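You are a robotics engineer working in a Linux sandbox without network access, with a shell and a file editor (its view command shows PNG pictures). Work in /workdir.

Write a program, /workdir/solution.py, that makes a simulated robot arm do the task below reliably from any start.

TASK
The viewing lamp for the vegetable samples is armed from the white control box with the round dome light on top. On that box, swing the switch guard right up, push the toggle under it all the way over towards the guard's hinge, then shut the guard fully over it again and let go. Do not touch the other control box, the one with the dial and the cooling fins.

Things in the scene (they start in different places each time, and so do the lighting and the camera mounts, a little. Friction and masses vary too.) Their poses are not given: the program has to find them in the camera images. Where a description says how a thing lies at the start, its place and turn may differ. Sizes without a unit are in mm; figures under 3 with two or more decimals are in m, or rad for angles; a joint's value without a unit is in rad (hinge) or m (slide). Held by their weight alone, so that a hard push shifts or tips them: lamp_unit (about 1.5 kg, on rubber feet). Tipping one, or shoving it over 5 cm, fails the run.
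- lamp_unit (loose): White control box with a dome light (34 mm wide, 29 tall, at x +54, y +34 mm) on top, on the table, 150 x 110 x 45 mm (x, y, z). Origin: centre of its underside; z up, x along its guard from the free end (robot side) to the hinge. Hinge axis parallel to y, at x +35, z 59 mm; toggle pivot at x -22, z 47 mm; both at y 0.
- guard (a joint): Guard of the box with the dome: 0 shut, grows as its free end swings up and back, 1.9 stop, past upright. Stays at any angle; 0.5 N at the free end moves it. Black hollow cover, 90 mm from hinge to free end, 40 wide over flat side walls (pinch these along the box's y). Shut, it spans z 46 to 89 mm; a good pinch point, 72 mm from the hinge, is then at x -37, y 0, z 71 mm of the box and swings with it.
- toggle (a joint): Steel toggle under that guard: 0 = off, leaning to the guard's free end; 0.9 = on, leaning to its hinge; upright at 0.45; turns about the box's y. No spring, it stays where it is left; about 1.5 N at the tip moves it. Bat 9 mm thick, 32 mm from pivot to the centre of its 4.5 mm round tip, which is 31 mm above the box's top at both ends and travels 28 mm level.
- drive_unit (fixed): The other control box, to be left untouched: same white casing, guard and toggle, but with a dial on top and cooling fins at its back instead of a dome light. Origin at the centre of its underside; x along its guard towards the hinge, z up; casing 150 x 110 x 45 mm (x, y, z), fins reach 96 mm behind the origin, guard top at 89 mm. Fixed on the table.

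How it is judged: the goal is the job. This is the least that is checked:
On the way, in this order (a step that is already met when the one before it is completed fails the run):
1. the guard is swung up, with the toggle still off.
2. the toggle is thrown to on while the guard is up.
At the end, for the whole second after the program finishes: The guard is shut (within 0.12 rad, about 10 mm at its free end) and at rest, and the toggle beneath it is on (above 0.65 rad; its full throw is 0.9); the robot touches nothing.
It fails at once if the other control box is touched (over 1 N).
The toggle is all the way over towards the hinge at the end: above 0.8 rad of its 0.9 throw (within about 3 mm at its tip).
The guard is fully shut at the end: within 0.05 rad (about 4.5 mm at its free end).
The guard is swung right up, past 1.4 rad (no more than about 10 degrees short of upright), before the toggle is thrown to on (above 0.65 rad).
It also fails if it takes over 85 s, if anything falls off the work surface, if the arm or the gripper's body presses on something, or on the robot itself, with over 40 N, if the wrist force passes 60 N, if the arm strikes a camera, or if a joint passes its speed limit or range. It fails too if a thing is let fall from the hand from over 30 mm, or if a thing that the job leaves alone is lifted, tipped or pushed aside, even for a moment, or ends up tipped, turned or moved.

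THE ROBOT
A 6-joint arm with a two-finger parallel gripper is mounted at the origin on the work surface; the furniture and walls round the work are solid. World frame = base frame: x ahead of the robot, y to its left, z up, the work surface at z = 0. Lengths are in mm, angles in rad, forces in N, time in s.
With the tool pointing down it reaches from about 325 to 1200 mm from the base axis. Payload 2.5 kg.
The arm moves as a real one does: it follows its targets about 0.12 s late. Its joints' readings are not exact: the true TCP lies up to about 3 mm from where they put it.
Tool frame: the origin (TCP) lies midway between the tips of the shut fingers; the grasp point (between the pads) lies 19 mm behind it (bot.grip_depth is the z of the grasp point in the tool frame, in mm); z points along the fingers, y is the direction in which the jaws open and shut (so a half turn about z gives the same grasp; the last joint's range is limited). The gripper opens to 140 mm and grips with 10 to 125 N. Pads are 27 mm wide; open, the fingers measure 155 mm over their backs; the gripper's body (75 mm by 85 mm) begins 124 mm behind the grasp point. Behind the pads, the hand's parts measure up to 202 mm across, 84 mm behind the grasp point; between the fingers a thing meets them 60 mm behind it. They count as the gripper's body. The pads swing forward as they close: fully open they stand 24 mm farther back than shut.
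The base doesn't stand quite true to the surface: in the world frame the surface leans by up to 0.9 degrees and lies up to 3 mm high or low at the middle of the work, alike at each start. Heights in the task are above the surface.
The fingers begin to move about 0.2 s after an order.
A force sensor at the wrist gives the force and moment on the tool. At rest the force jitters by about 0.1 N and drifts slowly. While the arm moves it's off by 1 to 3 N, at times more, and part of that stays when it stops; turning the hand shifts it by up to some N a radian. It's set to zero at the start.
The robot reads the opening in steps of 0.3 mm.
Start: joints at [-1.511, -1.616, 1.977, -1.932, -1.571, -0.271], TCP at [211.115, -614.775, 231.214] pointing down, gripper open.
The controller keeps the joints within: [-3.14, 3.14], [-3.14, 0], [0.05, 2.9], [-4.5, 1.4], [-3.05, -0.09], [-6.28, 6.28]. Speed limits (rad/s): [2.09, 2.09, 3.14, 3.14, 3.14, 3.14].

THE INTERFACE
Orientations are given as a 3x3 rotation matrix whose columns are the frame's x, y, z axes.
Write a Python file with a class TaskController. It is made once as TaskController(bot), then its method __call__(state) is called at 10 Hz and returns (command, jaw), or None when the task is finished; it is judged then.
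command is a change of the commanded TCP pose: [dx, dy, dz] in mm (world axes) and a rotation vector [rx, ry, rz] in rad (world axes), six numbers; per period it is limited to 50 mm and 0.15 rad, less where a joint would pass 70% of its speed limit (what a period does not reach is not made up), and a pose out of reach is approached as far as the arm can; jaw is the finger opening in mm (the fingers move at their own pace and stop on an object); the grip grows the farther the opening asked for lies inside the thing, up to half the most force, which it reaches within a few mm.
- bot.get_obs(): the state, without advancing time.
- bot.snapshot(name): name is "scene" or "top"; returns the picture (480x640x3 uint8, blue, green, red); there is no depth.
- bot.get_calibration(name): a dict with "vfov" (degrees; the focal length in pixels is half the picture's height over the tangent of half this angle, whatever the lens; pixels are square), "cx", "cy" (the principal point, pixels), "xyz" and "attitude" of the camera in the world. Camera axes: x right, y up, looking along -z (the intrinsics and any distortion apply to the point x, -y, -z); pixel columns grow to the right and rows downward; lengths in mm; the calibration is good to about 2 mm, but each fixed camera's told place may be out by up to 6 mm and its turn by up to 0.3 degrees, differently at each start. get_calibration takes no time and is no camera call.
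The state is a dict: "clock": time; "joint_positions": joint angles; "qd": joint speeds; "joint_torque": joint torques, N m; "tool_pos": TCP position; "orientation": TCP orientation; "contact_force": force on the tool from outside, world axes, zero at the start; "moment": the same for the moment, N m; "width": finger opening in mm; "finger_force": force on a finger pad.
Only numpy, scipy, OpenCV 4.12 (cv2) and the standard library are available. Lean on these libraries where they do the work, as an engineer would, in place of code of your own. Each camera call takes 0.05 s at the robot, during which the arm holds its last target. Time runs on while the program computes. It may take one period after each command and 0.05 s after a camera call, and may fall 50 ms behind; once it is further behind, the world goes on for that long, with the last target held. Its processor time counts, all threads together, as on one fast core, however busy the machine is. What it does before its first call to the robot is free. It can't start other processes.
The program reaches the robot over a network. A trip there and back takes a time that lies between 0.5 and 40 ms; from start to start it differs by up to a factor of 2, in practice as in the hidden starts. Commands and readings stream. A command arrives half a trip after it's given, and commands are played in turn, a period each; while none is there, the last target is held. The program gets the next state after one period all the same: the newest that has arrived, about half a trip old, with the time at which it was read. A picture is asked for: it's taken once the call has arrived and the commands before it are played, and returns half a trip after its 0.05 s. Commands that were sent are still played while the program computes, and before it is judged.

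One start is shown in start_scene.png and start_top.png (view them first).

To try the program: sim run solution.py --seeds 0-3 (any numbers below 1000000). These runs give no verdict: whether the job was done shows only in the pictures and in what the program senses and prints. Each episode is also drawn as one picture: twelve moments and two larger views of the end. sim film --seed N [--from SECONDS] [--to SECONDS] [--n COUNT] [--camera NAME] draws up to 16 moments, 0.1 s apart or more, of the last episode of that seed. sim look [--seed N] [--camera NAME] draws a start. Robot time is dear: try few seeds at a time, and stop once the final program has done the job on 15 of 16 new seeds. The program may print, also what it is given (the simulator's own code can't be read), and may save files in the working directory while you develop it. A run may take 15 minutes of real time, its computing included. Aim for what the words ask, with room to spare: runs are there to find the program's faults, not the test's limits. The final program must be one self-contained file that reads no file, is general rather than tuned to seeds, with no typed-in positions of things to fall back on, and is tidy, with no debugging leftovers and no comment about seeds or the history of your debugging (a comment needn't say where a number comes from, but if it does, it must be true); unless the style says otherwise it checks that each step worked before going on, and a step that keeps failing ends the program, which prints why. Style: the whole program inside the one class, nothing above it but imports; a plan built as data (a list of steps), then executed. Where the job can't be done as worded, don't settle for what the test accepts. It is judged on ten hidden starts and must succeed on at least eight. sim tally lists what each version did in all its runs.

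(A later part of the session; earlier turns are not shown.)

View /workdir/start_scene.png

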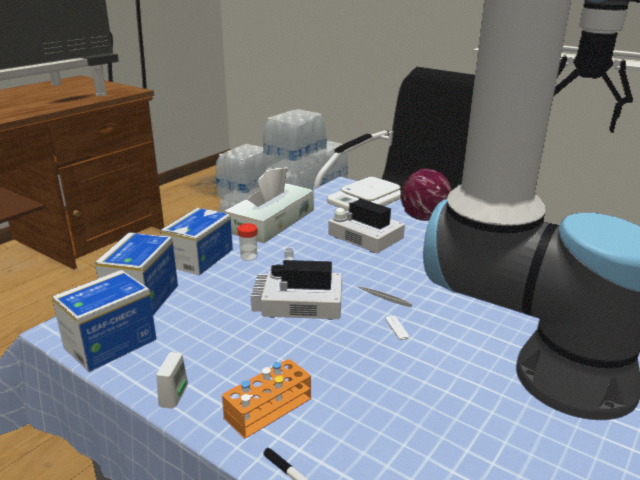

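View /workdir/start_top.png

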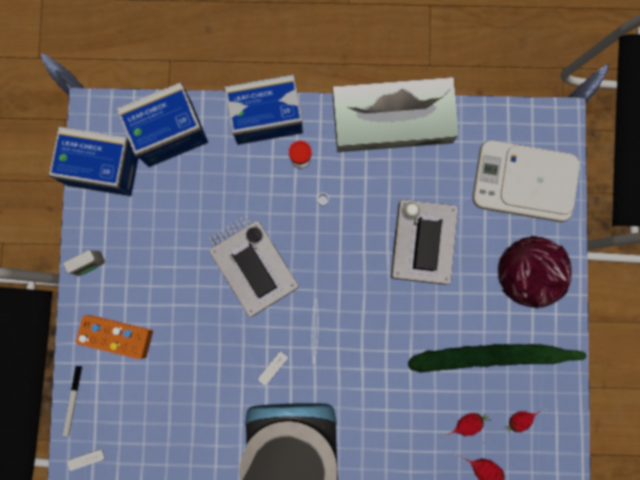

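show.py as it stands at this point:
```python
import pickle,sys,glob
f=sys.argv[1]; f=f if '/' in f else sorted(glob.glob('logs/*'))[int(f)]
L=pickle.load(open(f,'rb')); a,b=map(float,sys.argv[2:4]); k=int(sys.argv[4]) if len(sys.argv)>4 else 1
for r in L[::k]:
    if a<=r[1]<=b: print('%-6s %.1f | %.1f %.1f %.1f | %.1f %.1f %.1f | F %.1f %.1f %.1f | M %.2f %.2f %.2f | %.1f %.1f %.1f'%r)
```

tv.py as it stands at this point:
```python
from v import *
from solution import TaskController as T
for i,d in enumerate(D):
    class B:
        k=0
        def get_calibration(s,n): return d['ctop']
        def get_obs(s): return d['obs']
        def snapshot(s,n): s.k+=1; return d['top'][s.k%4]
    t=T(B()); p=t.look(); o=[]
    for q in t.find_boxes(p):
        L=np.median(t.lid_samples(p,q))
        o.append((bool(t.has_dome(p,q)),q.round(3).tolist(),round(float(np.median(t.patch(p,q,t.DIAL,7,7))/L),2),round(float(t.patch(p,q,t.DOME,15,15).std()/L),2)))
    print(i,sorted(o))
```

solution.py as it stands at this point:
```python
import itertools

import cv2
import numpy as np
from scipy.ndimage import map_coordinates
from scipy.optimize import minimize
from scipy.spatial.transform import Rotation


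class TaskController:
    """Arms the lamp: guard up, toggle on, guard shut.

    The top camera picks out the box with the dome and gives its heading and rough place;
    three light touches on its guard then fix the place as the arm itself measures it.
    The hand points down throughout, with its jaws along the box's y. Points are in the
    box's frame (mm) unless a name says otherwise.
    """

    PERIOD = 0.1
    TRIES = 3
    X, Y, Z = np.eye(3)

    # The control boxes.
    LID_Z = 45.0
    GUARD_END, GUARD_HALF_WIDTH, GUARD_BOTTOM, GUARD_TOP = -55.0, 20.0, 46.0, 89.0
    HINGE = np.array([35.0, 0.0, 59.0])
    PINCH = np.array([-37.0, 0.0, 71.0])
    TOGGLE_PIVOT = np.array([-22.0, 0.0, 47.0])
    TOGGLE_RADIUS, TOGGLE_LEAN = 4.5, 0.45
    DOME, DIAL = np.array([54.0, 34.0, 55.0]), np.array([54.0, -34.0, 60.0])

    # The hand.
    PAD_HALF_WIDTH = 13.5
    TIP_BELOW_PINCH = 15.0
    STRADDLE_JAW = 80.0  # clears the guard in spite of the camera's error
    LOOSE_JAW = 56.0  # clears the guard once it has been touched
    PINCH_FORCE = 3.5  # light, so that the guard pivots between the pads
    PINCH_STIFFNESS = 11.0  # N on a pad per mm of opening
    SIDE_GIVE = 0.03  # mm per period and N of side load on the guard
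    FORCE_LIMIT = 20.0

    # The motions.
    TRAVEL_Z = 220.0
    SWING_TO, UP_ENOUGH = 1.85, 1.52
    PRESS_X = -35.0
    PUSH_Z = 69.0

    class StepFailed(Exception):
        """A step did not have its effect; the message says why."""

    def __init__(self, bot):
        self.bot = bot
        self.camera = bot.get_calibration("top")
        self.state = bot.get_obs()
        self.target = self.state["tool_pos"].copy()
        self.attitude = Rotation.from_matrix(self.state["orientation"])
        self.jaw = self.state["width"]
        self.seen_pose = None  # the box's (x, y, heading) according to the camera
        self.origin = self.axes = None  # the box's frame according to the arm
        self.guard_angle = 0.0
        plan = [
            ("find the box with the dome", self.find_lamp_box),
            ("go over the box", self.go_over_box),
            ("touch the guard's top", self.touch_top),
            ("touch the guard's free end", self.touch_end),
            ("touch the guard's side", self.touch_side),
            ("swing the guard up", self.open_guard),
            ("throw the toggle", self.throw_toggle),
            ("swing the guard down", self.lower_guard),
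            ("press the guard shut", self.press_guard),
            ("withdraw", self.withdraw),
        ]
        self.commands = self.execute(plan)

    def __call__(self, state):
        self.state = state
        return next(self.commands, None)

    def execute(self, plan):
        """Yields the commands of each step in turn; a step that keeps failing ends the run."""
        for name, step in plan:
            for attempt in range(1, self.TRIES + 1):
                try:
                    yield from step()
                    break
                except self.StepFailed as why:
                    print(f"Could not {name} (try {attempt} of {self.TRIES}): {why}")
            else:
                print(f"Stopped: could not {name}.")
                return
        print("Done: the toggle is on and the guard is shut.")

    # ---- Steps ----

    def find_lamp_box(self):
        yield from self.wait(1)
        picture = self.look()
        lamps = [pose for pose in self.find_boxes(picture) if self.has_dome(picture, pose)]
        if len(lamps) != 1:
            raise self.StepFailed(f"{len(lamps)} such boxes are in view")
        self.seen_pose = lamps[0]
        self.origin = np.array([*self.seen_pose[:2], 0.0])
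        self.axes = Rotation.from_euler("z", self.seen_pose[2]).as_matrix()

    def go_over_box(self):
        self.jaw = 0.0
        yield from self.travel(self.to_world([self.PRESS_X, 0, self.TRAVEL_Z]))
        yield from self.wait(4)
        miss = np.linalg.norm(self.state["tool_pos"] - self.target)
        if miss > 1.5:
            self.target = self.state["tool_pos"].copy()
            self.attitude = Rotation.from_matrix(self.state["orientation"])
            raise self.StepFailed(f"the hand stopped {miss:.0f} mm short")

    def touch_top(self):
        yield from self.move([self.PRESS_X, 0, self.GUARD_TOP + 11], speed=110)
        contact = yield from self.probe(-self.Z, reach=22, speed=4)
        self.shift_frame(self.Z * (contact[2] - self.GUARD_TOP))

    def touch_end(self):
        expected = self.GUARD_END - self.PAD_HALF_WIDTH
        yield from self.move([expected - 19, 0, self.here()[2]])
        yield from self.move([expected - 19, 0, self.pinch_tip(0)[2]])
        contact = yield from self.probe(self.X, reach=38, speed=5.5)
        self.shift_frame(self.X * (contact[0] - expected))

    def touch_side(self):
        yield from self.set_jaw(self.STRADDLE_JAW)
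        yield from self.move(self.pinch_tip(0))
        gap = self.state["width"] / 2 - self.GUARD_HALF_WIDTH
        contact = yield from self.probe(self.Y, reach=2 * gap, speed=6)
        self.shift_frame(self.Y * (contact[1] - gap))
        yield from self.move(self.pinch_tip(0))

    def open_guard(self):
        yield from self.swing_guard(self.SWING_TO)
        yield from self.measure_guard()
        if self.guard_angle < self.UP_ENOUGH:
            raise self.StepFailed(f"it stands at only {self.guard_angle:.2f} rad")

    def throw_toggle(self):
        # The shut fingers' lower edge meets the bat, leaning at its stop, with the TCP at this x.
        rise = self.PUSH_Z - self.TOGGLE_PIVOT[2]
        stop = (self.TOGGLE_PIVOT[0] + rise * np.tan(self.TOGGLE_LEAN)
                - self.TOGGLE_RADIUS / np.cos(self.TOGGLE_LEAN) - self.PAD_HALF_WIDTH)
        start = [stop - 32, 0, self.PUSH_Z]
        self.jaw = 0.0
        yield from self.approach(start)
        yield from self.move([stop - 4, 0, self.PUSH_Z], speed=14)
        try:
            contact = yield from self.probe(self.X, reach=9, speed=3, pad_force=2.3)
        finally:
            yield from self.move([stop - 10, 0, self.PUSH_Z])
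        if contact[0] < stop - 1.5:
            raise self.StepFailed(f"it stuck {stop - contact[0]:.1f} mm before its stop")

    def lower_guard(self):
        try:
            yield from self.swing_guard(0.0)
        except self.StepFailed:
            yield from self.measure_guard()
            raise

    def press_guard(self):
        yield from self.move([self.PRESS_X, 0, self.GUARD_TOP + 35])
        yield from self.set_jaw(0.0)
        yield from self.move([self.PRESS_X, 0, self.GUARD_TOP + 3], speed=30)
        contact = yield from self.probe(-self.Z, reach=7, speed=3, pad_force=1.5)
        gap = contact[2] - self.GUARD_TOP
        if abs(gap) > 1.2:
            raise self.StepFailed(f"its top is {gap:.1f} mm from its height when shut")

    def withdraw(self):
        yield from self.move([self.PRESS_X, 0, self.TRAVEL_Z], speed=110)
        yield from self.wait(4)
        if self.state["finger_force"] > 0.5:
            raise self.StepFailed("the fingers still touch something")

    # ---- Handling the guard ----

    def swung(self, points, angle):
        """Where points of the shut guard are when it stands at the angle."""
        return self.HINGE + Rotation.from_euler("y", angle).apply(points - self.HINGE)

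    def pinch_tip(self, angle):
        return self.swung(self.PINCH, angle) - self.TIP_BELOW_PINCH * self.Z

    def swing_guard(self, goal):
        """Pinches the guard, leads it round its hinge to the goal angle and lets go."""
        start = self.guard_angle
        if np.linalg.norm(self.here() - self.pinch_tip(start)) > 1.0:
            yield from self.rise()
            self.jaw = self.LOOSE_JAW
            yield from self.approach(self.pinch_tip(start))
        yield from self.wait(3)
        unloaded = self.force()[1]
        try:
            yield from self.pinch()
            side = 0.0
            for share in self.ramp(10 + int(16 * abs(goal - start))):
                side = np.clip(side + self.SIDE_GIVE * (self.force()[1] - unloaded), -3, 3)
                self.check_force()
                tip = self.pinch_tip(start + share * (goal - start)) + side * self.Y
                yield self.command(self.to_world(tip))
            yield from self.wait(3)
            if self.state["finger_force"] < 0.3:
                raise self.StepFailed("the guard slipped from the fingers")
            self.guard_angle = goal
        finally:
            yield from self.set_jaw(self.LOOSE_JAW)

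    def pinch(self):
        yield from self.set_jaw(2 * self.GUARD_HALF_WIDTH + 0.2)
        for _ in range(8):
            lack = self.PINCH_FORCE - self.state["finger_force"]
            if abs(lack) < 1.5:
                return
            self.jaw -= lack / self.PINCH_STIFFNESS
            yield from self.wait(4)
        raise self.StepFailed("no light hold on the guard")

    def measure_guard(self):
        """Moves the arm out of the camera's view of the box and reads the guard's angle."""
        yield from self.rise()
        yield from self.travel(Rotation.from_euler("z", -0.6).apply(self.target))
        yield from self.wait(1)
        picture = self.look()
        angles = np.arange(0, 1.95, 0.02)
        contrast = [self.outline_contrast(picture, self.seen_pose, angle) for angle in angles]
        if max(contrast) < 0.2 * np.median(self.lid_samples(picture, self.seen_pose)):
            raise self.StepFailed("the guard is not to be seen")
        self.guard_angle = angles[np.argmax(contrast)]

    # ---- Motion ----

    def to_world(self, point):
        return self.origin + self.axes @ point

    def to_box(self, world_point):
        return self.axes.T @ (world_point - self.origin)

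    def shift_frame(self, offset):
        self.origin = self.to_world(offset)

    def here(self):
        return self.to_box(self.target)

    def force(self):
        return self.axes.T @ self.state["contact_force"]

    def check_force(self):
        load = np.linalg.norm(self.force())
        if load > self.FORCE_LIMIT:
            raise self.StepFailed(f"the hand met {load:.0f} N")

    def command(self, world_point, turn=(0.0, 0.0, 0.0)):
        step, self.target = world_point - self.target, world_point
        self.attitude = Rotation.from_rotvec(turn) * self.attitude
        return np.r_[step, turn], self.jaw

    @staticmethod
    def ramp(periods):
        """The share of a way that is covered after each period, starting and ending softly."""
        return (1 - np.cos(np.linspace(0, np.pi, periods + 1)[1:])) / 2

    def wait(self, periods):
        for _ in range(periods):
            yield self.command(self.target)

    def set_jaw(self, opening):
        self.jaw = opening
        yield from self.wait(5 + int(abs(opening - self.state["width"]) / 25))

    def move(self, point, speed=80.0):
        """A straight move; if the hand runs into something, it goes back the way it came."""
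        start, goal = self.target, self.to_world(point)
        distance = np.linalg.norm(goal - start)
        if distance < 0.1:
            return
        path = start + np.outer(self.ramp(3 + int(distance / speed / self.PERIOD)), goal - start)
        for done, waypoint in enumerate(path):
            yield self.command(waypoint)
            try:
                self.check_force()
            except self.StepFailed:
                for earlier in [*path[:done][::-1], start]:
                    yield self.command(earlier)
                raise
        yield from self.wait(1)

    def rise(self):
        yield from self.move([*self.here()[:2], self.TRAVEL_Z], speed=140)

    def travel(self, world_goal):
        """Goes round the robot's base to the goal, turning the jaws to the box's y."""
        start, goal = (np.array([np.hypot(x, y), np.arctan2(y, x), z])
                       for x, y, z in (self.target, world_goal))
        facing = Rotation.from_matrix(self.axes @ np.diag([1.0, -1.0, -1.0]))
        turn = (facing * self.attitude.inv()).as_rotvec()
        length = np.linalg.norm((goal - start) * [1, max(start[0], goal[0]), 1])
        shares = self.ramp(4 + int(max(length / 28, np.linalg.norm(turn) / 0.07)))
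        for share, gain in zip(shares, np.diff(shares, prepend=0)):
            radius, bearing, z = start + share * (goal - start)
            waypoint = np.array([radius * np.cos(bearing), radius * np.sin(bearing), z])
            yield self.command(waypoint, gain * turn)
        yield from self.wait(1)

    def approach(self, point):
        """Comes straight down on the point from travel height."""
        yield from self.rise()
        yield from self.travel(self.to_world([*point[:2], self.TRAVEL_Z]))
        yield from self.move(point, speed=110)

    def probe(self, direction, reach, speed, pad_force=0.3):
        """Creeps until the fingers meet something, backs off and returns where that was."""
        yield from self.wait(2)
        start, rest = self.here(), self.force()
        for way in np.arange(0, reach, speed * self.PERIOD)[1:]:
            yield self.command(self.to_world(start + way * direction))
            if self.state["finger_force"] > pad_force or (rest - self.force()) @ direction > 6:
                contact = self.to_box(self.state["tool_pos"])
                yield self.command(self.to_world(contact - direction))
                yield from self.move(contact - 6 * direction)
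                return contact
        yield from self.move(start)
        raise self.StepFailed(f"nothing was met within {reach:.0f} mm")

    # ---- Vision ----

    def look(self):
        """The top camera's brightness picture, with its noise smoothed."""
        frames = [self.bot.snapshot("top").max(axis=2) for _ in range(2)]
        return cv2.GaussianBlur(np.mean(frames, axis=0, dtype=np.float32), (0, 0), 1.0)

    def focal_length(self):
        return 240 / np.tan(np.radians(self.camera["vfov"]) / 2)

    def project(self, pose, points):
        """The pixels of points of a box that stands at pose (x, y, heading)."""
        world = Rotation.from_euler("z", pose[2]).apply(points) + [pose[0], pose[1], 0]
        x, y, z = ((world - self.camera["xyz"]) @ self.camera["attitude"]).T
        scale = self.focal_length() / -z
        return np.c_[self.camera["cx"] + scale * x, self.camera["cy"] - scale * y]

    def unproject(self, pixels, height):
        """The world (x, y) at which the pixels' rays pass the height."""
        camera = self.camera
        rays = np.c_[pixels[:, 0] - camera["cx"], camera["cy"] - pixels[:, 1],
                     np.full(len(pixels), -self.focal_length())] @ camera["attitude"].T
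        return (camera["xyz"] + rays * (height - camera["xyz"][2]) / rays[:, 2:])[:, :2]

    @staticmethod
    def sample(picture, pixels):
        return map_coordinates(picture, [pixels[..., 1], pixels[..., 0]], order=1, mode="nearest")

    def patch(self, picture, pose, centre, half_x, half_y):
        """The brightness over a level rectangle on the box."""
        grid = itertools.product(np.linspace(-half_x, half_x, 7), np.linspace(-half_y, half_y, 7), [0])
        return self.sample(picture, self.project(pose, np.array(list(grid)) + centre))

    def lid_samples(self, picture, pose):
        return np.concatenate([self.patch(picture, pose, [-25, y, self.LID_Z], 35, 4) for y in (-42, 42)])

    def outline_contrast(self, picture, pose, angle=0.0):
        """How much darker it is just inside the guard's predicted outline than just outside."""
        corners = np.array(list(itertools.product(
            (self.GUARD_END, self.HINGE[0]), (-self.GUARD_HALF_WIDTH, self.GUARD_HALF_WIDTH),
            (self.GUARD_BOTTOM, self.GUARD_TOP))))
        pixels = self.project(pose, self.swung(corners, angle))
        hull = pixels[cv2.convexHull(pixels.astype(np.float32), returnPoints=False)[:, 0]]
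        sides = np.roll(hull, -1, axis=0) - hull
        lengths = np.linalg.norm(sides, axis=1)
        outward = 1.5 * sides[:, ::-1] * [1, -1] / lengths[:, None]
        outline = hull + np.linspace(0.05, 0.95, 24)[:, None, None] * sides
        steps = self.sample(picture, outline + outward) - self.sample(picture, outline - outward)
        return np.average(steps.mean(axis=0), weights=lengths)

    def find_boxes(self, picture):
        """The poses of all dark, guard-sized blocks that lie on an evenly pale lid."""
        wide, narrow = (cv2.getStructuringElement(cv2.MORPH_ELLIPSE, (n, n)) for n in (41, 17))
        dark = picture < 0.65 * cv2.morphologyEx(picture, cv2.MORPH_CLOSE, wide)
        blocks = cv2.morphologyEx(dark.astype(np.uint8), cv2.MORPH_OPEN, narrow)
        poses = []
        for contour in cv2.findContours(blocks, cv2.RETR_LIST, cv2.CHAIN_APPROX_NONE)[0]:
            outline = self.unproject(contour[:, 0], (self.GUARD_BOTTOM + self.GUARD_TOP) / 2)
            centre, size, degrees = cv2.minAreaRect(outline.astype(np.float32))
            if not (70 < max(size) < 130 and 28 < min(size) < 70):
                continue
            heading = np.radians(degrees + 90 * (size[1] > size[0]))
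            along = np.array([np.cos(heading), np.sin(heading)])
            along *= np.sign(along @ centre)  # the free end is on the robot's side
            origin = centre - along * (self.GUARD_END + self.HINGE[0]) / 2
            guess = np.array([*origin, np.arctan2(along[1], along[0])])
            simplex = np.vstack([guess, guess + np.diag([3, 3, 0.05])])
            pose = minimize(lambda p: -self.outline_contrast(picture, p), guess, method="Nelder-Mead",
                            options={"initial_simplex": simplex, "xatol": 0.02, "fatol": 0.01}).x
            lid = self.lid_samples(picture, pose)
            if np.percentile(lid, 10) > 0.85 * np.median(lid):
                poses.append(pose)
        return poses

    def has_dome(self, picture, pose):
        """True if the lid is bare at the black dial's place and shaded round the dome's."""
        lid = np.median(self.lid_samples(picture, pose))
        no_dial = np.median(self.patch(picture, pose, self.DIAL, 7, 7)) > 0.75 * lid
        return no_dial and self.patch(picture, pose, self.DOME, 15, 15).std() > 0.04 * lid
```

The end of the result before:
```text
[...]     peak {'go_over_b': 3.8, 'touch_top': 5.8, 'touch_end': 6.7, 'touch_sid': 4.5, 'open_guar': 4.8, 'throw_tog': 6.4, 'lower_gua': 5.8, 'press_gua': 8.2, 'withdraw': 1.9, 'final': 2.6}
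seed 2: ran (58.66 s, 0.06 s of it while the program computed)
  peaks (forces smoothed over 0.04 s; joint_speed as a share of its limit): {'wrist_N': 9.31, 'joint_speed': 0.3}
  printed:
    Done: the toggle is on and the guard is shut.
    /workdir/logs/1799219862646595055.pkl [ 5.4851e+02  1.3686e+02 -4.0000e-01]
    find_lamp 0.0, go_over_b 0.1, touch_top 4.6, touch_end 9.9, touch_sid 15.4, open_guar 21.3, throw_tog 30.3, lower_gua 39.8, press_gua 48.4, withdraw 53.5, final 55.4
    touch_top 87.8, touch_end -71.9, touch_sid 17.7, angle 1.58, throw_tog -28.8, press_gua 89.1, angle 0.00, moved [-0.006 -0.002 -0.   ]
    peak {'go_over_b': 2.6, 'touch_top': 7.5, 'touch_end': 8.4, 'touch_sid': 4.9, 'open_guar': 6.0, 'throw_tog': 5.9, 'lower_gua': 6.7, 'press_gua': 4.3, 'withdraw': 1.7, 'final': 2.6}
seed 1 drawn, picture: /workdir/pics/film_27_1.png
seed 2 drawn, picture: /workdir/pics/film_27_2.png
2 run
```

```bash
cd /workdir; python3 show.py -2 19 25.5 | cut -c1-120; python3 show.py -2 39 50.5 2| cut -c1-120; sim film --seed 1 --from 20 --to 25 --n 12 --camera scene
```

View /workdir/pics/film_27_2.png

```text
touch_sid 19.1 | -37.0 -0.0 56.0 | -37.0 8.0 56.0 | F -0.1 0.4 -0.4 | M 0.01 -0.01 0.02 | 80.0 80.1 0.0
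touch_sid 19.2 | -37.0 -0.0 56.0 | -37.0 3.5 56.1 | F -0.2 -0.4 0.1 | M -0.06 -0.01 0.02 | 80.0 80.1 0.0
open_guar 19.3 | -37.0 -0.0 56.0 | -37.0 0.9 56.0 | F 0.6 0.0 -0.2 | M -0.06 -0.00 0.01 | 80.0 80.1 0.0
open_guar 19.4 | -37.0 -0.0 56.0 | -37.0 0.1 56.0 | F 0.4 0.4 -0.1 | M -0.02 -0.00 0.01 | 80.0 80.1 0.0
open_guar 19.5 | -37.0 -0.0 56.0 | -37.0 0.0 56.0 | F 0.3 0.5 -0.1 | M 0.01 -0.00 -0.00 | 80.0 80.1 0.0
open_guar 19.6 | -37.0 -0.0 56.0 | -37.0 0.0 56.0 | F 0.4 0.6 -0.0 | M 0.01 -0.01 0.03 | 40.2 80.1 0.0
open_guar 19.7 | -37.0 -0.0 56.0 | -37.0 -0.0 56.0 | F 0.3 0.6 -0.1 | M 0.01 -0.00 0.00 | 40.2 80.1 0.0
open_guar 19.8 | -37.0 -0.0 56.0 | -37.0 0.0 56.0 | F 0.3 0.6 -0.1 | M 0.00 0.00 0.01 | 40.2 80.1 0.0
open_guar 19.9 | -37.0 -0.0 56.0 | -37.0 -0.0 56.0 | F 0.4 0.6 -0.2 | M -0.01 -0.02 -0.01 | 40.2 59.7 0.0
open_guar 20.0 | -37.0 -0.0 56.0 | -37.0 -0.0 56.0 | F 0.0 -1.4 0.1 | M -0.79 0.11 -0.01 | 40.2 40.5 1.2
open_guar 20.1 | -37.0 -0.0 56.0 | -37.0 -0.1 56.0 | F -0.0 -0.8 -0.5 | M -0.52 0.07 -0.04 | 40.2 40.3 2.8
open_guar 20.2 | -37.0 -0.0 56.2 | -37.0 -0.1 56.0 | F 0.0 -0.7 -0.6 | M -0.51 0.08 -0.03 | 40.2 40.3 2.8
open_guar 20.3 | -36.9 -0.1 56.9 | -37.0 -0.1 56.1 | F 0.3 -0.7 -1.0 | M -0.53 0.02 -0.06 | 40.2 40.3 2.8
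open_guar 20.4 | -36.7 -0.1 57.9 | -37.0 -0.1 56.3 | F 0.6 -1.0 -1.6 | M -0.51 -0.09 -0.07 | 40.2 40.3 2.8
open_guar 20.5 | -36.3 -0.2 59.4 | -36.9 -0.0 56.7 | F 0.7 -0.8 -2.8 | M -0.40 -0.02 -0.12 | 40.2 40.3 2.9
open_guar 20.6 | -35.9 -0.2 61.3 | -36.8 -0.1 57.7 | F 1.3 -0.6 -2.8 | M -0.32 -0.27 -0.14 | 40.2 40.3 2.8
open_guar 20.7 | -35.3 -0.2 63.5 | -36.5 -0.1 59.0 | F 1.4 -0.1 -2.6 | M -0.18 -0.37 -0.14 | 40.2 40.3 2.8
open_guar 20.8 | -34.6 -0.2 66.2 | -36.0 -0.1 60.8 | F 1.8 0.2 -3.0 | M -0.10 -0.49 -0.15 | 40.2 40.3 2.8
open_guar 20.9 | -33.6 -0.2 69.1 | -35.5 -0.1 63.0 | F 1.8 0.0 -3.2 | M 0.00 -0.56 -0.17 | 40.2 40.3 2.8
open_guar 21.0 | -32.3 -0.2 72.3 | -34.7 -0.1 65.5 | F 2.1 0.6 -3.3 | M 0.06 -0.60 -0.15 | 40.2 40.3 2.8
open_guar 21.1 | -30.7 -0.2 75.7 | -33.8 -0.1 68.3 | F 2.1 0.6 -3.1 | M 0.12 -0.64 -0.16 | 40.2 40.3 2.8
open_guar 21.2 | -28.9 -0.2 79.3 | -32.6 -0.1 71.4 | F 2.2 1.0 -3.9 | M 0.15 -0.65 -0.15 | 40.2 40.3 2.8
open_guar 21.3 | -26.7 -0.2 83.1 | -31.1 -0.0 74.8 | F 2.4 1.6 -3.8 | M 0.18 -0.65 -0.15 | 40.2 40.3 2.8
open_guar 21.4 | -24.1 -0.2 86.9 | -29.3 -0.0 78.3 | F 2.1 0.8 -3.4 | M 0.21 -0.61 -0.14 | 40.2 40.3 2.8
open_guar 21.5 | -21.1 -0.2 90.7 | -27.2 0.0 82.0 | F 1.9 1.0 -3.4 | M 0.21 -0.52 -0.15 | 40.2 40.3 2.8
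open_guar 21.6 | -17.8 -0.2 94.4 | -24.7 0.0 85.7 | F 1.2 0.8 -3.3 | M 0.22 -0.43 -0.14 | 40.2 40.3 2.8
open_guar 21.7 | -14.1 -0.1 98.0 | -21.9 0.0 89.5 | F 1.4 1.5 -3.0 | M 0.25 -0.33 -0.12 | 40.2 40.3 2.8
open_guar 21.8 | -10.1 -0.1 101.4 | -18.7 0.1 93.2 | F 0.9 1.3 -2.9 | M 0.28 -0.18 -0.11 | 40.2 40.3 2.7
open_guar 21.9 | -5.7 -0.1 104.6 | -15.1 0.1 96.8 | F 0.0 1.0 -2.1 | M 0.33 -0.03 -0.12 | 40.2 40.3 2.7
open_guar 22.0 | -1.1 -0.1 107.4 | -11.2 0.1 100.3 | F -0.7 1.6 -2.3 | M 0.39 0.19 -0.10 | 40.2 40.3 2.7
open_guar 22.1 | 3.7 -0.0 109.9 | -6.9 0.1 103.5 | F 0.1 1.7 -1.4 | M 0.45 0.37 -0.08 | 40.2 40.3 2.8
open_guar 22.2 | 8.7 0.0 112.1 | -2.4 0.1 106.4 | F -0.7 2.5 -1.0 | M 0.50 0.44 -0.09 | 40.2 40.3 2.8
open_guar 22.3 | 13.7 0.1 113.8 | 2.3 0.2 109.1 | F -0.5 2.3 -0.1 | M 0.55 0.60 -0.08 | 40.2 40.3 2.8
open_guar 22.4 | 18.8 0.1 115.2 | 7.3 0.2 111.3 | F -2.3 2.1 0.4 | M 0.56 0.69 -0.09 | 40.2 40.3 2.9
open_guar 22.5 | 23.9 0.1 116.1 | 12.3 0.2 113.2 | F -1.7 1.7 1.4 | M 0.55 0.73 -0.08 | 40.2 40.3 2.9
open_guar 22.6 | 28.9 0.2 116.7 | 17.4 0.2 114.7 | F -1.5 2.1 1.4 | M 0.44 0.76 -0.08 | 40.2 40.3 2.9
open_guar 22.7 | 33.7 0.2 117.0 | 22.5 0.2 115.8 | F -1.8 1.1 2.4 | M 0.44 0.73 -0.07 | 40.2 40.3 2.7
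open_guar 22.8 | 38.3 0.2 116.9 | 27.6 0.2 116.5 | F -1.8 1.8 2.9 | M 0.46 0.67 -0.09 | 40.2 40.3 2.5
open_guar 22.9 | 42.6 0.3 116.6 | 32.4 0.2 116.9 | F -1.1 1.7 2.7 | M 0.44 0.58 -0.07 | 40.2 40.3 2.4
open_guar 23.0 | 46.6 0.3 116.1 | 37.1 0.2 117.0 | F -0.8 2.0 3.2 | M 0.39 0.52 -0.08 | 40.2 40.3 2.2
open_guar 23.1 | 50.3 0.4 115.4 | 41.5 0.2 116.7 | F -1.0 1.6 2.5 | M 0.34 0.45 -0.07 | 40.2 40.3 2.2
open_guar 23.2 | 53.7 0.4 114.6 | 45.6 0.3 116.3 | F -0.4 0.9 2.6 | M 0.26 0.42 -0.08 | 40.2 40.3 2.1
open_guar 23.3 | 56.7 0.4 113.7 | 49.4 0.3 115.7 | F -0.9 1.3 2.5 | M 0.16 0.37 -0.07 | 40.2 40.3 2.0
open_guar 23.4 | 59.2 0.4 112.9 | 52.9 0.3 114.9 | F -0.9 0.6 2.9 | M 0.13 0.32 -0.06 | 40.2 40.3 2.0
open_guar 23.5 | 61.4 0.4 112.0 | 55.9 0.3 114.1 | F -0.4 0.5 2.8 | M 0.05 0.30 -0.06 | 40.2 40.3 1.9
open_guar 23.6 | 63.2 0.4 111.3 | 58.6 0.3 113.2 | F -0.9 0.7 2.6 | M 0.01 0.28 -0.06 | 40.2 40.3 1.9
open_guar 23.7 | 64.6 0.4 110.7 | 60.9 0.3 112.4 | F -0.8 0.4 2.9 | M -0.02 0.25 -0.07 | 40.2 40.3 1.9
open_guar 23.8 | 65.6 0.4 110.3 | 62.8 0.3 111.7 | F -0.1 0.4 2.6 | M -0.05 0.22 -0.08 | 40.2 40.3 1.9
open_guar 23.9 | 66.2 0.4 110.0 | 64.3 0.2 111.1 | F -0.4 0.5 2.5 | M -0.06 0.22 -0.06 | 40.2 40.3 1.9
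open_guar 24.0 | 66.4 0.4 109.9 | 65.4 0.3 110.6 | F 0.0 0.8 2.7 | M -0.08 0.20 -0.05 | 40.2 40.3 1.9
open_guar 24.1 | 66.4 0.4 109.9 | 66.1 0.2 110.3 | F -0.3 0.6 2.4 | M -0.07 0.19 -0.06 | 40.2 40.3 1.9
open_guar 24.2 | 66.4 0.4 109.9 | 66.4 0.3 110.1 | F -0.4 0.6 2.7 | M -0.05 0.20 -0.07 | 40.2 40.3 1.9
open_guar 24.3 | 66.4 0.4 109.9 | 66.5 0.2 110.1 | F -0.4 0.4 2.6 | M -0.10 0.23 -0.08 | 40.2 40.3 1.9
open_guar 24.4 | 66.4 0.4 109.9 | 66.5 0.3 110.1 | F -0.3 0.4 2.6 | M -0.07 0.22 -0.06 | 56.0 40.3 1.9
open_guar 24.5 | 66.4 0.4 109.9 | 66.5 0.3 110.1 | F -0.5 0.4 2.6 | M -0.09 0.22 -0.08 | 56.0 40.3 1.9
open_guar 24.6 | 66.4 0.4 109.9 | 66.5 0.3 110.1 | F -0.4 0.4 2.6 | M -0.08 0.22 -0.08 | 56.0 40.3 1.9
open_guar 24.7 | 66.4 0.4 109.9 | 66.4 0.4 109.9 | F 0.1 0.6 0.1 | M 0.02 -0.01 0.01 | 56.0 55.6 0.0
open_guar 24.8 | 66.4 0.4 109.9 | 66.4 0.4 109.9 | F 0.2 0.5 0.2 | M 0.00 -0.00 0.00 | 56.0 56.1 0.0
open_guar 24.9 | 66.4 0.4 112.6 | 66.4 0.4 109.9 | F 0.1 0.6 0.2 | M -0.01 -0.00 0.04 | 56.0 56.1 0.0
open_guar 25.0 | 66.4 0.4 120.4 | 66.3 0.4 110.2 | F 0.3 0.3 -0.6 | M 0.01 -0.01 0.00 | 56.0 56.1 0.0
open_guar 25.1 | 66.4 0.4 132.6 | 66.2 0.5 112.6 | F 0.4 0.3 -0.6 | M 0.01 0.00 0.02 | 56.0 56.1 0.0
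open_guar 25.2 | 66.4 0.4 147.9 | 66.2 0.5 119.2 | F 0.6 0.4 -0.5 | M 0.02 -0.01 0.01 | 56.0 56.1 0.0
open_guar 25.3 | 66.4 0.4 165.0 | 66.3 0.5 130.2 | F 0.7 0.5 -0.3 | M -0.01 -0.00 0.01 | 56.0 56.1 0.0
open_guar 25.4 | 66.4 0.4 182.0 | 66.4 0.4 144.5 | F 0.4 0.7 0.1 | M 0.00 -0.01 0.01 | 56.0 56.1 0.0
open_guar 25.5 | 66.4 0.4 197.3 | 66.5 0.3 160.9 | F -0.0 -0.3 0.1 | M 0.00 -0.00 0.01 | 56.0 56.1 0.0
lower_gua 39.2 | 46.2 0.0 168.1 | 46.3 -0.1 196.2 | F 0.9 1.0 0.8 | M 0.01 -0.02 0.01 | 56.0 56.1 0.0
lower_gua 39.4 | 46.2 0.0 142.1 | 46.3 -0.1 171.2 | F -1.4 1.3 0.4 | M 0.01 -0.02 0.01 | 56.0 56.1 0.0
lower_gua 39.6 | 46.2 0.0 123.1 | 46.3 -0.0 145.3 | F 0.5 0.9 -0.3 | M -0.01 -0.01 -0.00 | 56.0 56.1 0.0
lower_gua 39.8 | 46.2 0.0 116.1 | 46.2 0.0 125.5 | F 0.3 1.0 0.1 | M 0.01 0.01 -0.00 | 56.0 56.1 0.0
lower_gua 40.0 | 46.2 0.0 116.1 | 46.1 0.1 116.9 | F 0.1 0.1 -0.1 | M 0.02 -0.02 0.01 | 56.0 56.1 0.0
lower_gua 40.2 | 46.2 0.0 116.1 | 46.2 0.0 116.1 | F 0.2 0.4 0.4 | M -0.00 -0.01 0.01 | 56.0 56.1 0.0
lower_gua 40.4 | 46.2 0.0 116.1 | 46.2 0.0 116.1 | F 0.2 0.5 0.4 | M -0.01 -0.01 0.01 | 40.2 56.1 0.0
lower_gua 40.6 | 46.2 0.0 116.1 | 46.2 0.0 116.1 | F 0.1 2.0 1.6 | M 0.59 0.02 -0.00 | 40.2 40.5 0.9
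lower_gua 40.8 | 46.0 0.1 116.2 | 46.2 0.1 116.2 | F -0.1 2.2 2.2 | M 0.57 0.14 -0.04 | 40.2 40.3 2.8
lower_gua 41.0 | 44.1 0.1 116.4 | 46.0 0.1 116.2 | F 1.3 1.3 0.8 | M 0.21 -0.35 -0.02 | 40.2 40.3 2.7
lower_gua 41.2 | 40.3 0.1 116.8 | 44.4 0.1 116.5 | F 2.4 0.3 -0.9 | M -0.19 -0.72 0.01 | 40.2 40.3 2.7
lower_gua 41.4 | 34.8 0.1 117.0 | 40.8 0.1 116.8 | F 1.9 0.4 -0.6 | M -0.18 -0.68 0.01 | 40.2 40.3 2.6
lower_gua 41.6 | 27.7 0.1 116.6 | 35.5 0.1 117.0 | F 2.0 0.5 -0.9 | M -0.11 -0.69 -0.01 | 40.2 40.3 2.5
lower_gua 41.8 | 19.4 0.2 115.3 | 28.6 0.1 116.7 | F 1.8 0.7 -0.5 | M -0.08 -0.70 0.00 | 40.2 40.3 2.5
lower_gua 42.0 | 10.4 0.2 112.7 | 20.5 0.1 115.5 | F 1.9 1.0 -0.5 | M -0.07 -0.68 0.01 | 40.2 40.3 2.4
lower_gua 42.2 | 1.1 0.2 108.7 | 11.6 0.1 113.1 | F 1.8 0.7 0.9 | M 0.03 -0.57 0.00 | 40.2 40.3 2.4
lower_gua 42.4 | -7.7 0.2 103.2 | 2.4 0.1 109.3 | F 0.9 1.0 1.6 | M 0.14 -0.37 -0.01 | 40.2 40.3 2.5
lower_gua 42.6 | -15.8 0.2 96.5 | -6.5 0.1 104.0 | F 0.6 1.8 3.1 | M 0.18 -0.17 0.03 | 40.2 40.3 2.7
lower_gua 42.8 | -22.5 0.3 88.9 | -14.6 0.1 97.5 | F -0.1 0.9 3.4 | M 0.12 0.05 0.04 | 40.2 40.3 3.0
lower_gua 43.0 | -27.8 0.3 81.2 | -21.5 0.1 90.1 | F -1.1 0.3 4.2 | M 0.01 0.32 0.07 | 40.2 40.3 3.3
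lower_gua 43.2 | -31.7 0.3 73.7 | -27.0 0.0 82.4 | F -2.1 0.9 4.8 | M -0.15 0.55 0.08 | 40.2 40.3 3.7
lower_gua 43.4 | -34.2 0.3 67.1 | -31.1 0.0 74.9 | F -2.6 -0.4 5.0 | M -0.34 0.64 0.09 | 40.2 40.3 4.1
lower_gua 43.6 | -35.8 0.3 61.8 | -33.8 -0.0 68.2 | F -2.8 -0.2 4.9 | M -0.45 0.66 0.07 | 40.2 40.3 4.4
lower_gua 43.8 | -36.6 0.2 58.1 | -35.5 -0.0 62.7 | F -2.1 -0.2 4.5 | M -0.51 0.70 0.06 | 40.2 40.3 4.7
lower_gua 44.0 | -37.0 0.2 56.2 | -36.5 -0.1 58.8 | F -2.8 -0.1 4.5 | M -0.51 0.76 0.04 | 40.2 40.3 4.9
lower_gua 44.2 | -37.0 0.1 56.0 | -36.9 -0.1 56.7 | F -2.4 -0.2 4.4 | M -0.49 0.68 0.07 | 40.2 40.3 4.9
lower_gua 44.4 | -37.0 0.1 56.0 | -37.0 -0.1 56.2 | F -3.2 0.3 4.8 | M -0.35 0.90 0.06 | 40.2 40.3 5.0
lower_gua 44.6 | -37.0 0.1 56.0 | -37.0 -0.1 56.2 | F -3.2 0.3 4.8 | M -0.35 0.93 0.09 | 56.0 40.3 5.0
lower_gua 44.8 | -37.0 0.1 56.0 | -37.0 0.1 56.1 | F 0.2 0.3 0.2 | M 0.01 -0.01 0.01 | 56.0 55.6 0.0
press_gua 45.0 | -37.0 0.1 57.4 | -37.0 0.1 56.0 | F 0.1 0.3 0.3 | M -0.01 -0.02 0.01 | 56.0 56.1 0.0
press_gua 45.2 | -36.7 0.1 67.7 | -37.0 0.2 57.4 | F 0.1 0.8 -0.2 | M 0.03 -0.00 -0.00 | 56.0 56.1 0.0
press_gua 45.4 | -36.1 0.1 85.2 | -36.8 0.2 66.5 | F -0.0 0.5 0.2 | M -0.01 -0.01 0.01 | 56.0 56.1 0.0
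press_gua 45.6 | -35.6 0.0 104.1 | -36.2 0.1 83.0 | F 0.6 -0.4 0.3 | M -0.01 0.00 0.00 | 56.0 56.1 0.0
press_gua 45.8 | -35.2 0.0 118.6 | -35.6 -0.0 101.8 | F 0.4 0.3 0.1 | M -0.01 0.01 0.00 | 56.0 56.1 0.0
press_gua 46.0 | -35.0 0.0 124.0 | -35.1 -0.1 116.7 | F 0.6 -0.4 0.9 | M 0.00 0.00 0.00 | 56.0 56.1 0.0
press_gua 46.2 | -35.0 0.0 124.0 | -34.9 -0.1 123.4 | F 0.2 0.3 0.0 | M 0.01 -0.01 0.02 | 0.0 56.1 0.0
press_gua 46.4 | -35.0 0.0 124.0 | -35.0 -0.0 124.0 | F 0.0 0.4 0.2 | M -0.01 -0.01 0.03 | 0.0 56.1 0.0
press_gua 46.6 | -35.0 0.0 124.0 | -35.0 0.0 124.0 | F 0.1 0.3 0.2 | M -0.00 -0.01 0.01 | 0.0 10.7 0.0
press_gua 46.8 | -35.0 0.0 124.0 | -35.0 -0.0 124.0 | F 0.1 0.3 0.1 | M -0.00 -0.01 -0.01 | 0.0 0.0 0.0
press_gua 47.0 | -35.0 0.0 122.2 | -35.0 -0.0 123.9 | F 0.1 0.3 0.3 | M 0.00 0.00 0.01 | 0.0 0.0 0.0
press_gua 47.2 | -35.0 0.0 117.1 | -35.0 -0.0 122.4 | F -0.0 0.5 0.2 | M -0.01 -0.02 0.02 | 0.0 0.0 0.0
press_gua 47.4 | -35.0 0.0 109.9 | -35.0 -0.0 117.7 | F 0.2 -0.1 0.6 | M -0.01 -0.01 0.01 | 0.0 0.0 0.0
press_gua 47.6 | -35.0 0.0 102.3 | -35.0 -0.0 110.8 | F 0.2 0.0 0.6 | M -0.01 -0.01 -0.00 | 0.0 0.0 0.0
press_gua 47.8 | -35.0 0.0 96.0 | -35.0 -0.0 103.3 | F 0.3 1.0 0.5 | M -0.00 -0.01 -0.00 | 0.0 0.0 0.0
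press_gua 48.0 | -35.0 0.0 92.5 | -35.0 0.0 96.8 | F 0.0 0.4 1.1 | M -0.00 0.13 0.02 | 0.0 0.0 0.2
press_gua 48.2 | -35.0 0.0 92.0 | -35.0 0.0 92.9 | F 0.4 0.5 0.4 | M -0.01 0.14 0.02 | 0.0 0.0 0.2
press_gua 48.4 | -35.0 0.0 92.0 | -35.0 0.0 92.0 | F -0.1 0.6 0.7 | M 0.01 0.10 0.00 | 0.0 -0.0 0.2
press_gua 48.6 | -35.0 0.0 91.4 | -35.0 0.0 92.0 | F 0.0 0.5 1.0 | M 0.02 0.10 0.02 | 0.0 -0.0 0.2
press_gua 48.8 | -35.0 0.0 90.8 | -35.0 -0.0 91.5 | F 0.0 0.4 0.8 | M -0.01 0.12 -0.01 | 0.0 -0.0 0.2
press_gua 49.0 | -35.0 0.0 90.2 | -35.0 -0.0 90.9 | F -0.1 0.5 0.9 | M -0.02 0.12 0.00 | 0.0 -0.0 0.2
press_gua 49.2 | -35.0 0.0 89.6 | -35.0 -0.0 90.3 | F -0.0 0.2 0.8 | M -0.01 0.12 0.01 | 0.0 -0.0 0.2
press_gua 49.4 | -35.0 0.0 89.0 | -35.0 -0.0 89.7 | F -0.1 0.3 0.8 | M -0.00 0.13 0.00 | 0.0 -0.0 0.2
press_gua 49.6 | -35.0 0.0 88.4 | -35.0 -0.0 89.1 | F -1.3 0.6 2.7 | M 0.08 0.50 0.00 | 0.0 -0.0 1.2
press_gua 49.8 | -35.0 -0.1 91.2 | -35.0 -0.2 88.9 | F -3.3 2.1 7.1 | M 0.66 1.31 -0.02 | 0.0 -0.0 3.4
press_gua 50.0 | -35.0 -0.1 94.9 | -35.0 -0.1 91.0 | F 0.1 0.5 0.0 | M -0.01 -0.01 0.01 | 0.0 -0.0 0.0
withdraw 50.2 | -35.0 -0.1 96.5 | -35.0 -0.2 94.4 | F 0.1 0.3 0.4 | M -0.01 -0.01 0.02 | 0.0 -0.0 0.0
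withdraw 50.4 | -35.0 -0.1 108.6 | -35.1 -0.1 96.5 | F 0.3 0.5 0.3 | M 0.00 0.00 0.02 | 0.0 -0.0 0.0
picture: /workdir/pics/part_0_1.png
```

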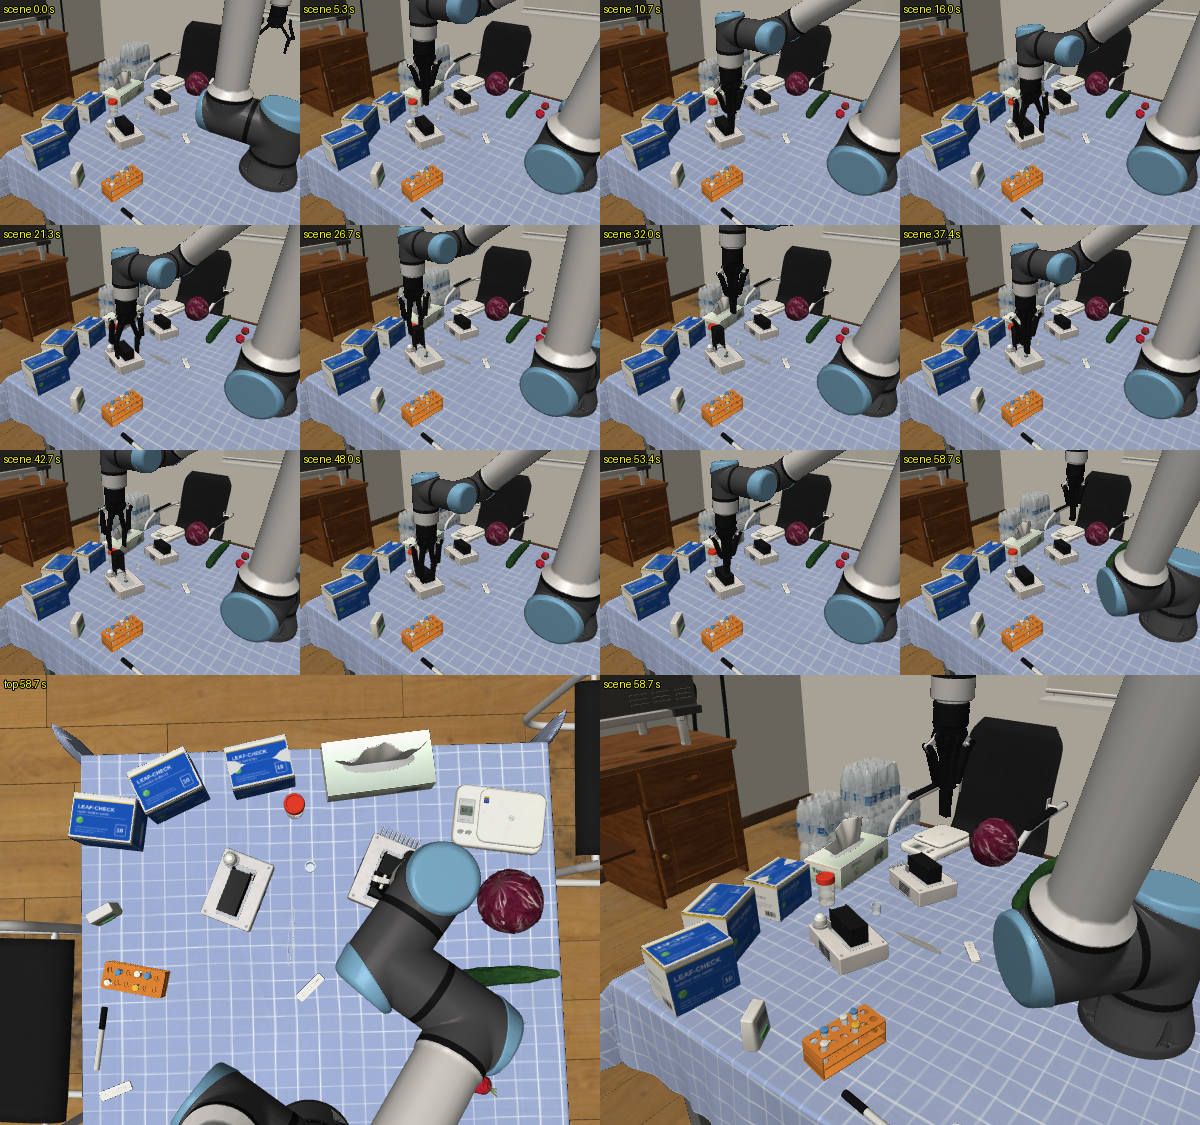

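```bash
cd /workdir; python3 - <<'E'
s=open('solution.py').read()
def rep(a,b):
    global s
    assert s.count(a)==1,a
    s=s.replace(a,b)
rep('''    SWING_TO, UP_ENOUGH = 1.85, 1.52
''','''    SWING_TO, NUDGE_TO, UP_ENOUGH = 1.7, 1.76, 1.57
''')
rep('''        yield from self.swing_guard(self.SWING_TO)
        yield from self.measure_guard()
        if self.guard_angle < self.UP_ENOUGH:
            raise self.StepFailed(f"it stands at only {self.guard_angle:.2f} rad")
''','''        with self.angle_unknown(): pass
''') if 0 else None
rep('''        yield from self.swing_guard(self.SWING_TO)
        yield from self.measure_guard()
''','''        yield from self.swing_guard(self.SWING_TO)
        # The guard lags as it pivots in the pinch, so the shut fingertips push it the rest of the way.
        lip = self.swung(np.array([self.GUARD_END, 0, self.GUARD_BOTTOM]), self.NUDGE_TO)
        tip = lip - [self.PAD_HALF_WIDTH, 0, 18]
        yield from self.move(tip - 50 * self.X)
        yield from self.set_jaw(0.0)
        yield from self.move(tip, speed=35)
        yield from self.wait(2)
        yield from self.move(tip - 8 * self.X)
        yield from self.measure_guard()
''')
rep('''        try:
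            contact = yield from self.probe(self.X, reach=9, speed=3, pad_force=2.3)
        finally:
            yield from self.move([stop - 10, 0, self.PUSH_Z])
''','''        contact = yield from self.probe(self.X, reach=9, speed=3, pad_force=2.3)
''')
rep('''    def lower_guard(self):
        try:
            yield from self.swing_guard(0.0)
        except self.StepFailed:
            yield from self.measure_guard()
            raise
''','''    def lower_guard(self):
        yield from self.swing_guard(0.0)
''')
a=s.index('    def swing_guard'); b=s.index('    def pinch(self)')
s=s[:a]+'''    def swing_guard(self, goal):
        """Pinches the guard, leads it round its hinge to the goal angle and lets go."""
        if self.guard_angle is None:
            yield from self.measure_guard()
        start, self.guard_angle = self.guard_angle, None
        if np.linalg.norm(self.here() - self.pinch_tip(start)) > 1.0:
            yield from self.rise()
            self.jaw = self.LOOSE_JAW
            yield from self.approach(self.pinch_tip(start))
        yield from self.wait(3)
        unloaded, side = self.force()[1], 0.0
        try:
            yield from self.pinch()
            for share in self.ramp(10 + int(16 * abs(goal - start))):
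                self.check_force()
                side = np.clip(side + self.SIDE_GIVE * (self.force()[1] - unloaded), -3, 3)
                tip = self.pinch_tip(start + share * (goal - start)) + side * self.Y
                yield self.command(self.to_world(tip))
            yield from self.wait(3)
            if self.state["finger_force"] < 0.3:
                raise self.StepFailed("the guard slipped from the fingers")
        except self.StepFailed:
            yield from self.set_jaw(self.LOOSE_JAW)
            raise
        yield from self.set_jaw(self.LOOSE_JAW)

'''+s[b:]
rep("self.guard_angle = 0.0\n","self.guard_angle = 0.0  # None from when the guard is moved until it is next seen\n")
rep('''"""The top camera's brightness picture, with its noise smoothed."""''','''"""The top camera's picture as whiteness (the weakest colour), with its noise smoothed."""''')
rep(".max(axis=2)",".min(axis=2)")
rep("The brightness over","The whiteness over")
rep('''            if np.percentile(lid, 10) > 0.85 * np.median(lid):
''','''            even = np.percentile(lid, 10) > 0.85 * np.median(lid)
            if even and self.outline_contrast(picture, pose) > 0.25 * np.median(lid):
''')
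open('solution.py','w').write(s)
E
sed -i 's/o.append((bool(t.has_dome(p,q)),/o.append((bool(t.has_dome(p,q)),round(float(t.outline_contrast(p,q)\/L),2),int(L),/' tv.py; python3 tv.py; cat solution.py wrap.txt > dev.py; sim run dev.py --seeds 11,14 || sim run dev.py --seeds 11-12
```

```text
0 [(False, 0.49, 196, [604.295, 196.461, -0.453], 0.09, 0.11), (True, 0.49, 200, [445.159, -165.555, 0.042], 1.0, 0.12)]
1 [(False, 0.55, 180, [532.972, -224.574, 0.221], 0.11, 0.06), (True, 0.56, 194, [514.169, 67.545, -0.427], 1.01, 0.09)]
2 [(False, 0.52, 189, [570.222, -175.176, -0.422], 0.11, 0.09), (True, 0.51, 189, [548.571, 136.909, -0.398], 0.99, 0.15)]
3 [(False, 0.48, 183, [520.479, 209.336, -0.543], 0.22, 0.09), (True, 0.45, 186, [442.1, -113.49, -0.166], 0.98, 0.09)]
4 [(False, 0.53, 156, [595.401, -174.141, 0.078], 0.16, 0.07), (True, 0.31, 122, [366.002, 340.546, 1.346], 1.04, 0.36), (True, 0.54, 156, [496.274, 173.311, -0.022], 0.97, 0.16)]
5 [(False, 0.48, 172, [555.96, 271.3, -0.489], 0.21, 0.1), (True, 0.31, 119, [368.769, 337.523, 1.346], 1.04, 0.35), (True, 0.43, 173, [458.646, -108.316, -0.273], 1.03, 0.14)]
6 [(False, 0.44, 152, [489.452, -177.69, -0.108], 0.3, 0.06), (True, 0.46, 152, [436.059, 144.05, -0.072], 1.01, 0.13)]
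7 [(False, 0.52, 159, [573.66, 204.41, 0.085], 0.23, 0.1), (True, 0.32, 124, [366.226, 334.876, 1.357], 1.04, 0.35), (True, 0.49, 159, [475.446, -134.255, -0.445], 1.01, 0.17)]
8 [(False, 0.54, 167, [599.7, -198.247, -0.046], 0.17, 0.08), (True, 0.53, 167, [525.306, 201.983, 0.319], 0.99, 0.13)]
9 [(False, 0.48, 164, [558.735, 148.726, 0.599], 0.21, 0.1), (True, 0.5, 164, [610.129, -140.64, 0.478], 1.03, 0.15)]
10 [(False, 0.46, 205, [480.979, -255.604, 0.292], 0.16, 0.08), (True, 0.46, 200, [528.596, 98.66, -0.342], 1.05, 0.09)]
11 [(False, 0.51, 188, [398.789, -172.308, -0.43], 0.09, 0.08), (True, 0.52, 189, [428.841, 137.066, -0.53], 1.04, 0.14)]
12 [(False, 0.48, 167, [557.037, 265.933, -0.317], 0.27, 0.08), (True, 0.45, 168, [532.971, -81.974, -0.077], 1.01, 0.1)]
13 [(False, 0.54, 166, [450.646, 139.744, -0.295], 0.21, 0.05), (True, 0.55, 166, [481.439, -272.985, -0.229], 1.01, 0.13)]
14 [(False, 0.49, 190, [454.237, 55.555, 0.302], 0.16, 0.08), (True, 0.49, 189, [473.49, -278.048, 0.432], 1.0, 0.12)]
15 [(False, 0.36, 178, [463.91, -130.796, -0.176], 0.37, 0.08), (True, 0.42, 177, [491.933, 277.819, -0.46], 1.04, 0.15), (True, 1.36, 31, [772.34, 255.101, -1.157], 3.87, 0.85)]
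16 [(False, 0.5, 197, [488.993, 227.731, 0.369], 0.16, 0.12), (True, 0.47, 197, [514.943, -157.44, -0.084], 1.0, 0.12)]
17 [(False, 0.43, 172, [469.621, -95.346, 0.153], 0.24, 0.08), (True, 0.43, 171, [509.455, 235.336, -0.073], 1.0, 0.13)]
18 [(False, 0.5, 189, [435.673, 170.382, 0.042], 0.13, 0.09), (True, 0.51, 185, [477.682, -192.354, -0.399], 0.99, 0.09)]
19 [(False, 0.49, 165, [514.769, 203.159, 0.293], 0.25, 0.1), (True, 0.53, 167, [599.786, -154.639, -0.133], 1.0, 0.13)]
20 [(False, 0.55, 150, [562.589, 156.592, 0.261], 0.11, 0.11), (True, 0.4, 148, [507.637, -225.906, -0.148], 1.0, 0.16)]
21 [(False, 0.42, 159, [567.826, -61.11, -0.15], 0.27, 0.08), (True, 0.42, 158, [518.932, 251.844, -0.174], 1.0, 0.15), (True, 1.23, 30, [777.068, 258.302, -1.162], 3.78, 0.69)]
22 [(False, 0.49, 163, [466.558, 224.233, 0.485], 0.21, 0.11), (True, 0.31, 118, [366.377, 333.425, 1.35], 1.04, 0.36), (True, 0.46, 163, [526.037, -48.077, 0.327], 0.99, 0.13)]
23 [(False, 0.57, 165, [474.999, -234.685, -0.467], 0.13, 0.07), (True, 0.6, 165, [550.713, 87.716, -0.567], 0.99, 0.15)]
seed 11: ran (64.91 s, 0.13 s of it while the program computed)
  peaks (forces smoothed over 0.04 s; joint_speed as a share of its limit): {'wrist_N': 12.07, 'joint_speed': 0.34}
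  printed:
    Done: the toggle is on and the guard is shut.
    /workdir/logs/1799219962865940127.pkl [428.85 137.06  -0.53]
    find_lamp 0.0, go_over_b 0.1, touch_top 5.0, touch_end 10.0, touch_sid 17.4, open_guar 24.7, throw_tog 37.3, lower_gua 45.9, press_gua 54.7, withdraw 59.9, final 61.8
    touch_top 88.9, touch_end -61.5, touch_sid 26.1, angle 1.74, throw_tog -28.8, press_gua 88.9, angle 0.02, moved [0.005 0.001 0.   ]
    peak {'go_over_b': 3.9, 'touch_top': 7.4, 'touch_end': 10.8, 'touch_sid': 5.9, 'open_guar': 3.8, 'throw_tog': 5.9, 'lower_gua': 6.1, 'press_gua': 8.4, 'withdraw': 1.4, 'final': 2.6}
seed 14: ran (59.83 s, 0.16 s of it while the program computed)
  peaks (forces smoothed over 0.04 s; joint_speed as a share of its limit): {'wrist_N': 8.31, 'joint_speed': 0.3}
  printed:
    Done: the toggle is on and the guard is shut.
    /workdir/logs/1799219962899422531.pkl [ 4.7349e+02 -2.7807e+02  4.3000e-01]
    find_lamp 0.0, go_over_b 0.1, touch_top 3.5, touch_end 7.6, touch_sid 13.4, open_guar 18.7, throw_tog 31.8, lower_gua 40.2, press_gua 49.4, withdraw 54.6, final 56.5
    touch_top 92.6, touch_end -70.2, touch_sid 14.1, angle 1.74, throw_tog -28.4, press_gua 89.0, angle 0.00, moved [0.23  0.169 0.001]
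    peak {'go_over_b': 2.8, 'touch_top': 5.9, 'touch_end': 5.0, 'touch_sid': 3.1, 'open_guar': 4.7, 'throw_tog': 6.6, 'lower_gua': 5.3, 'press_gua': 7.0, 'withdraw': 2.6, 'final': 2.7}
seed 11 drawn, picture: /workdir/pics/film_29_11.png
seed 14 drawn, picture: /workdir/pics/film_29_14.png
2 run
```

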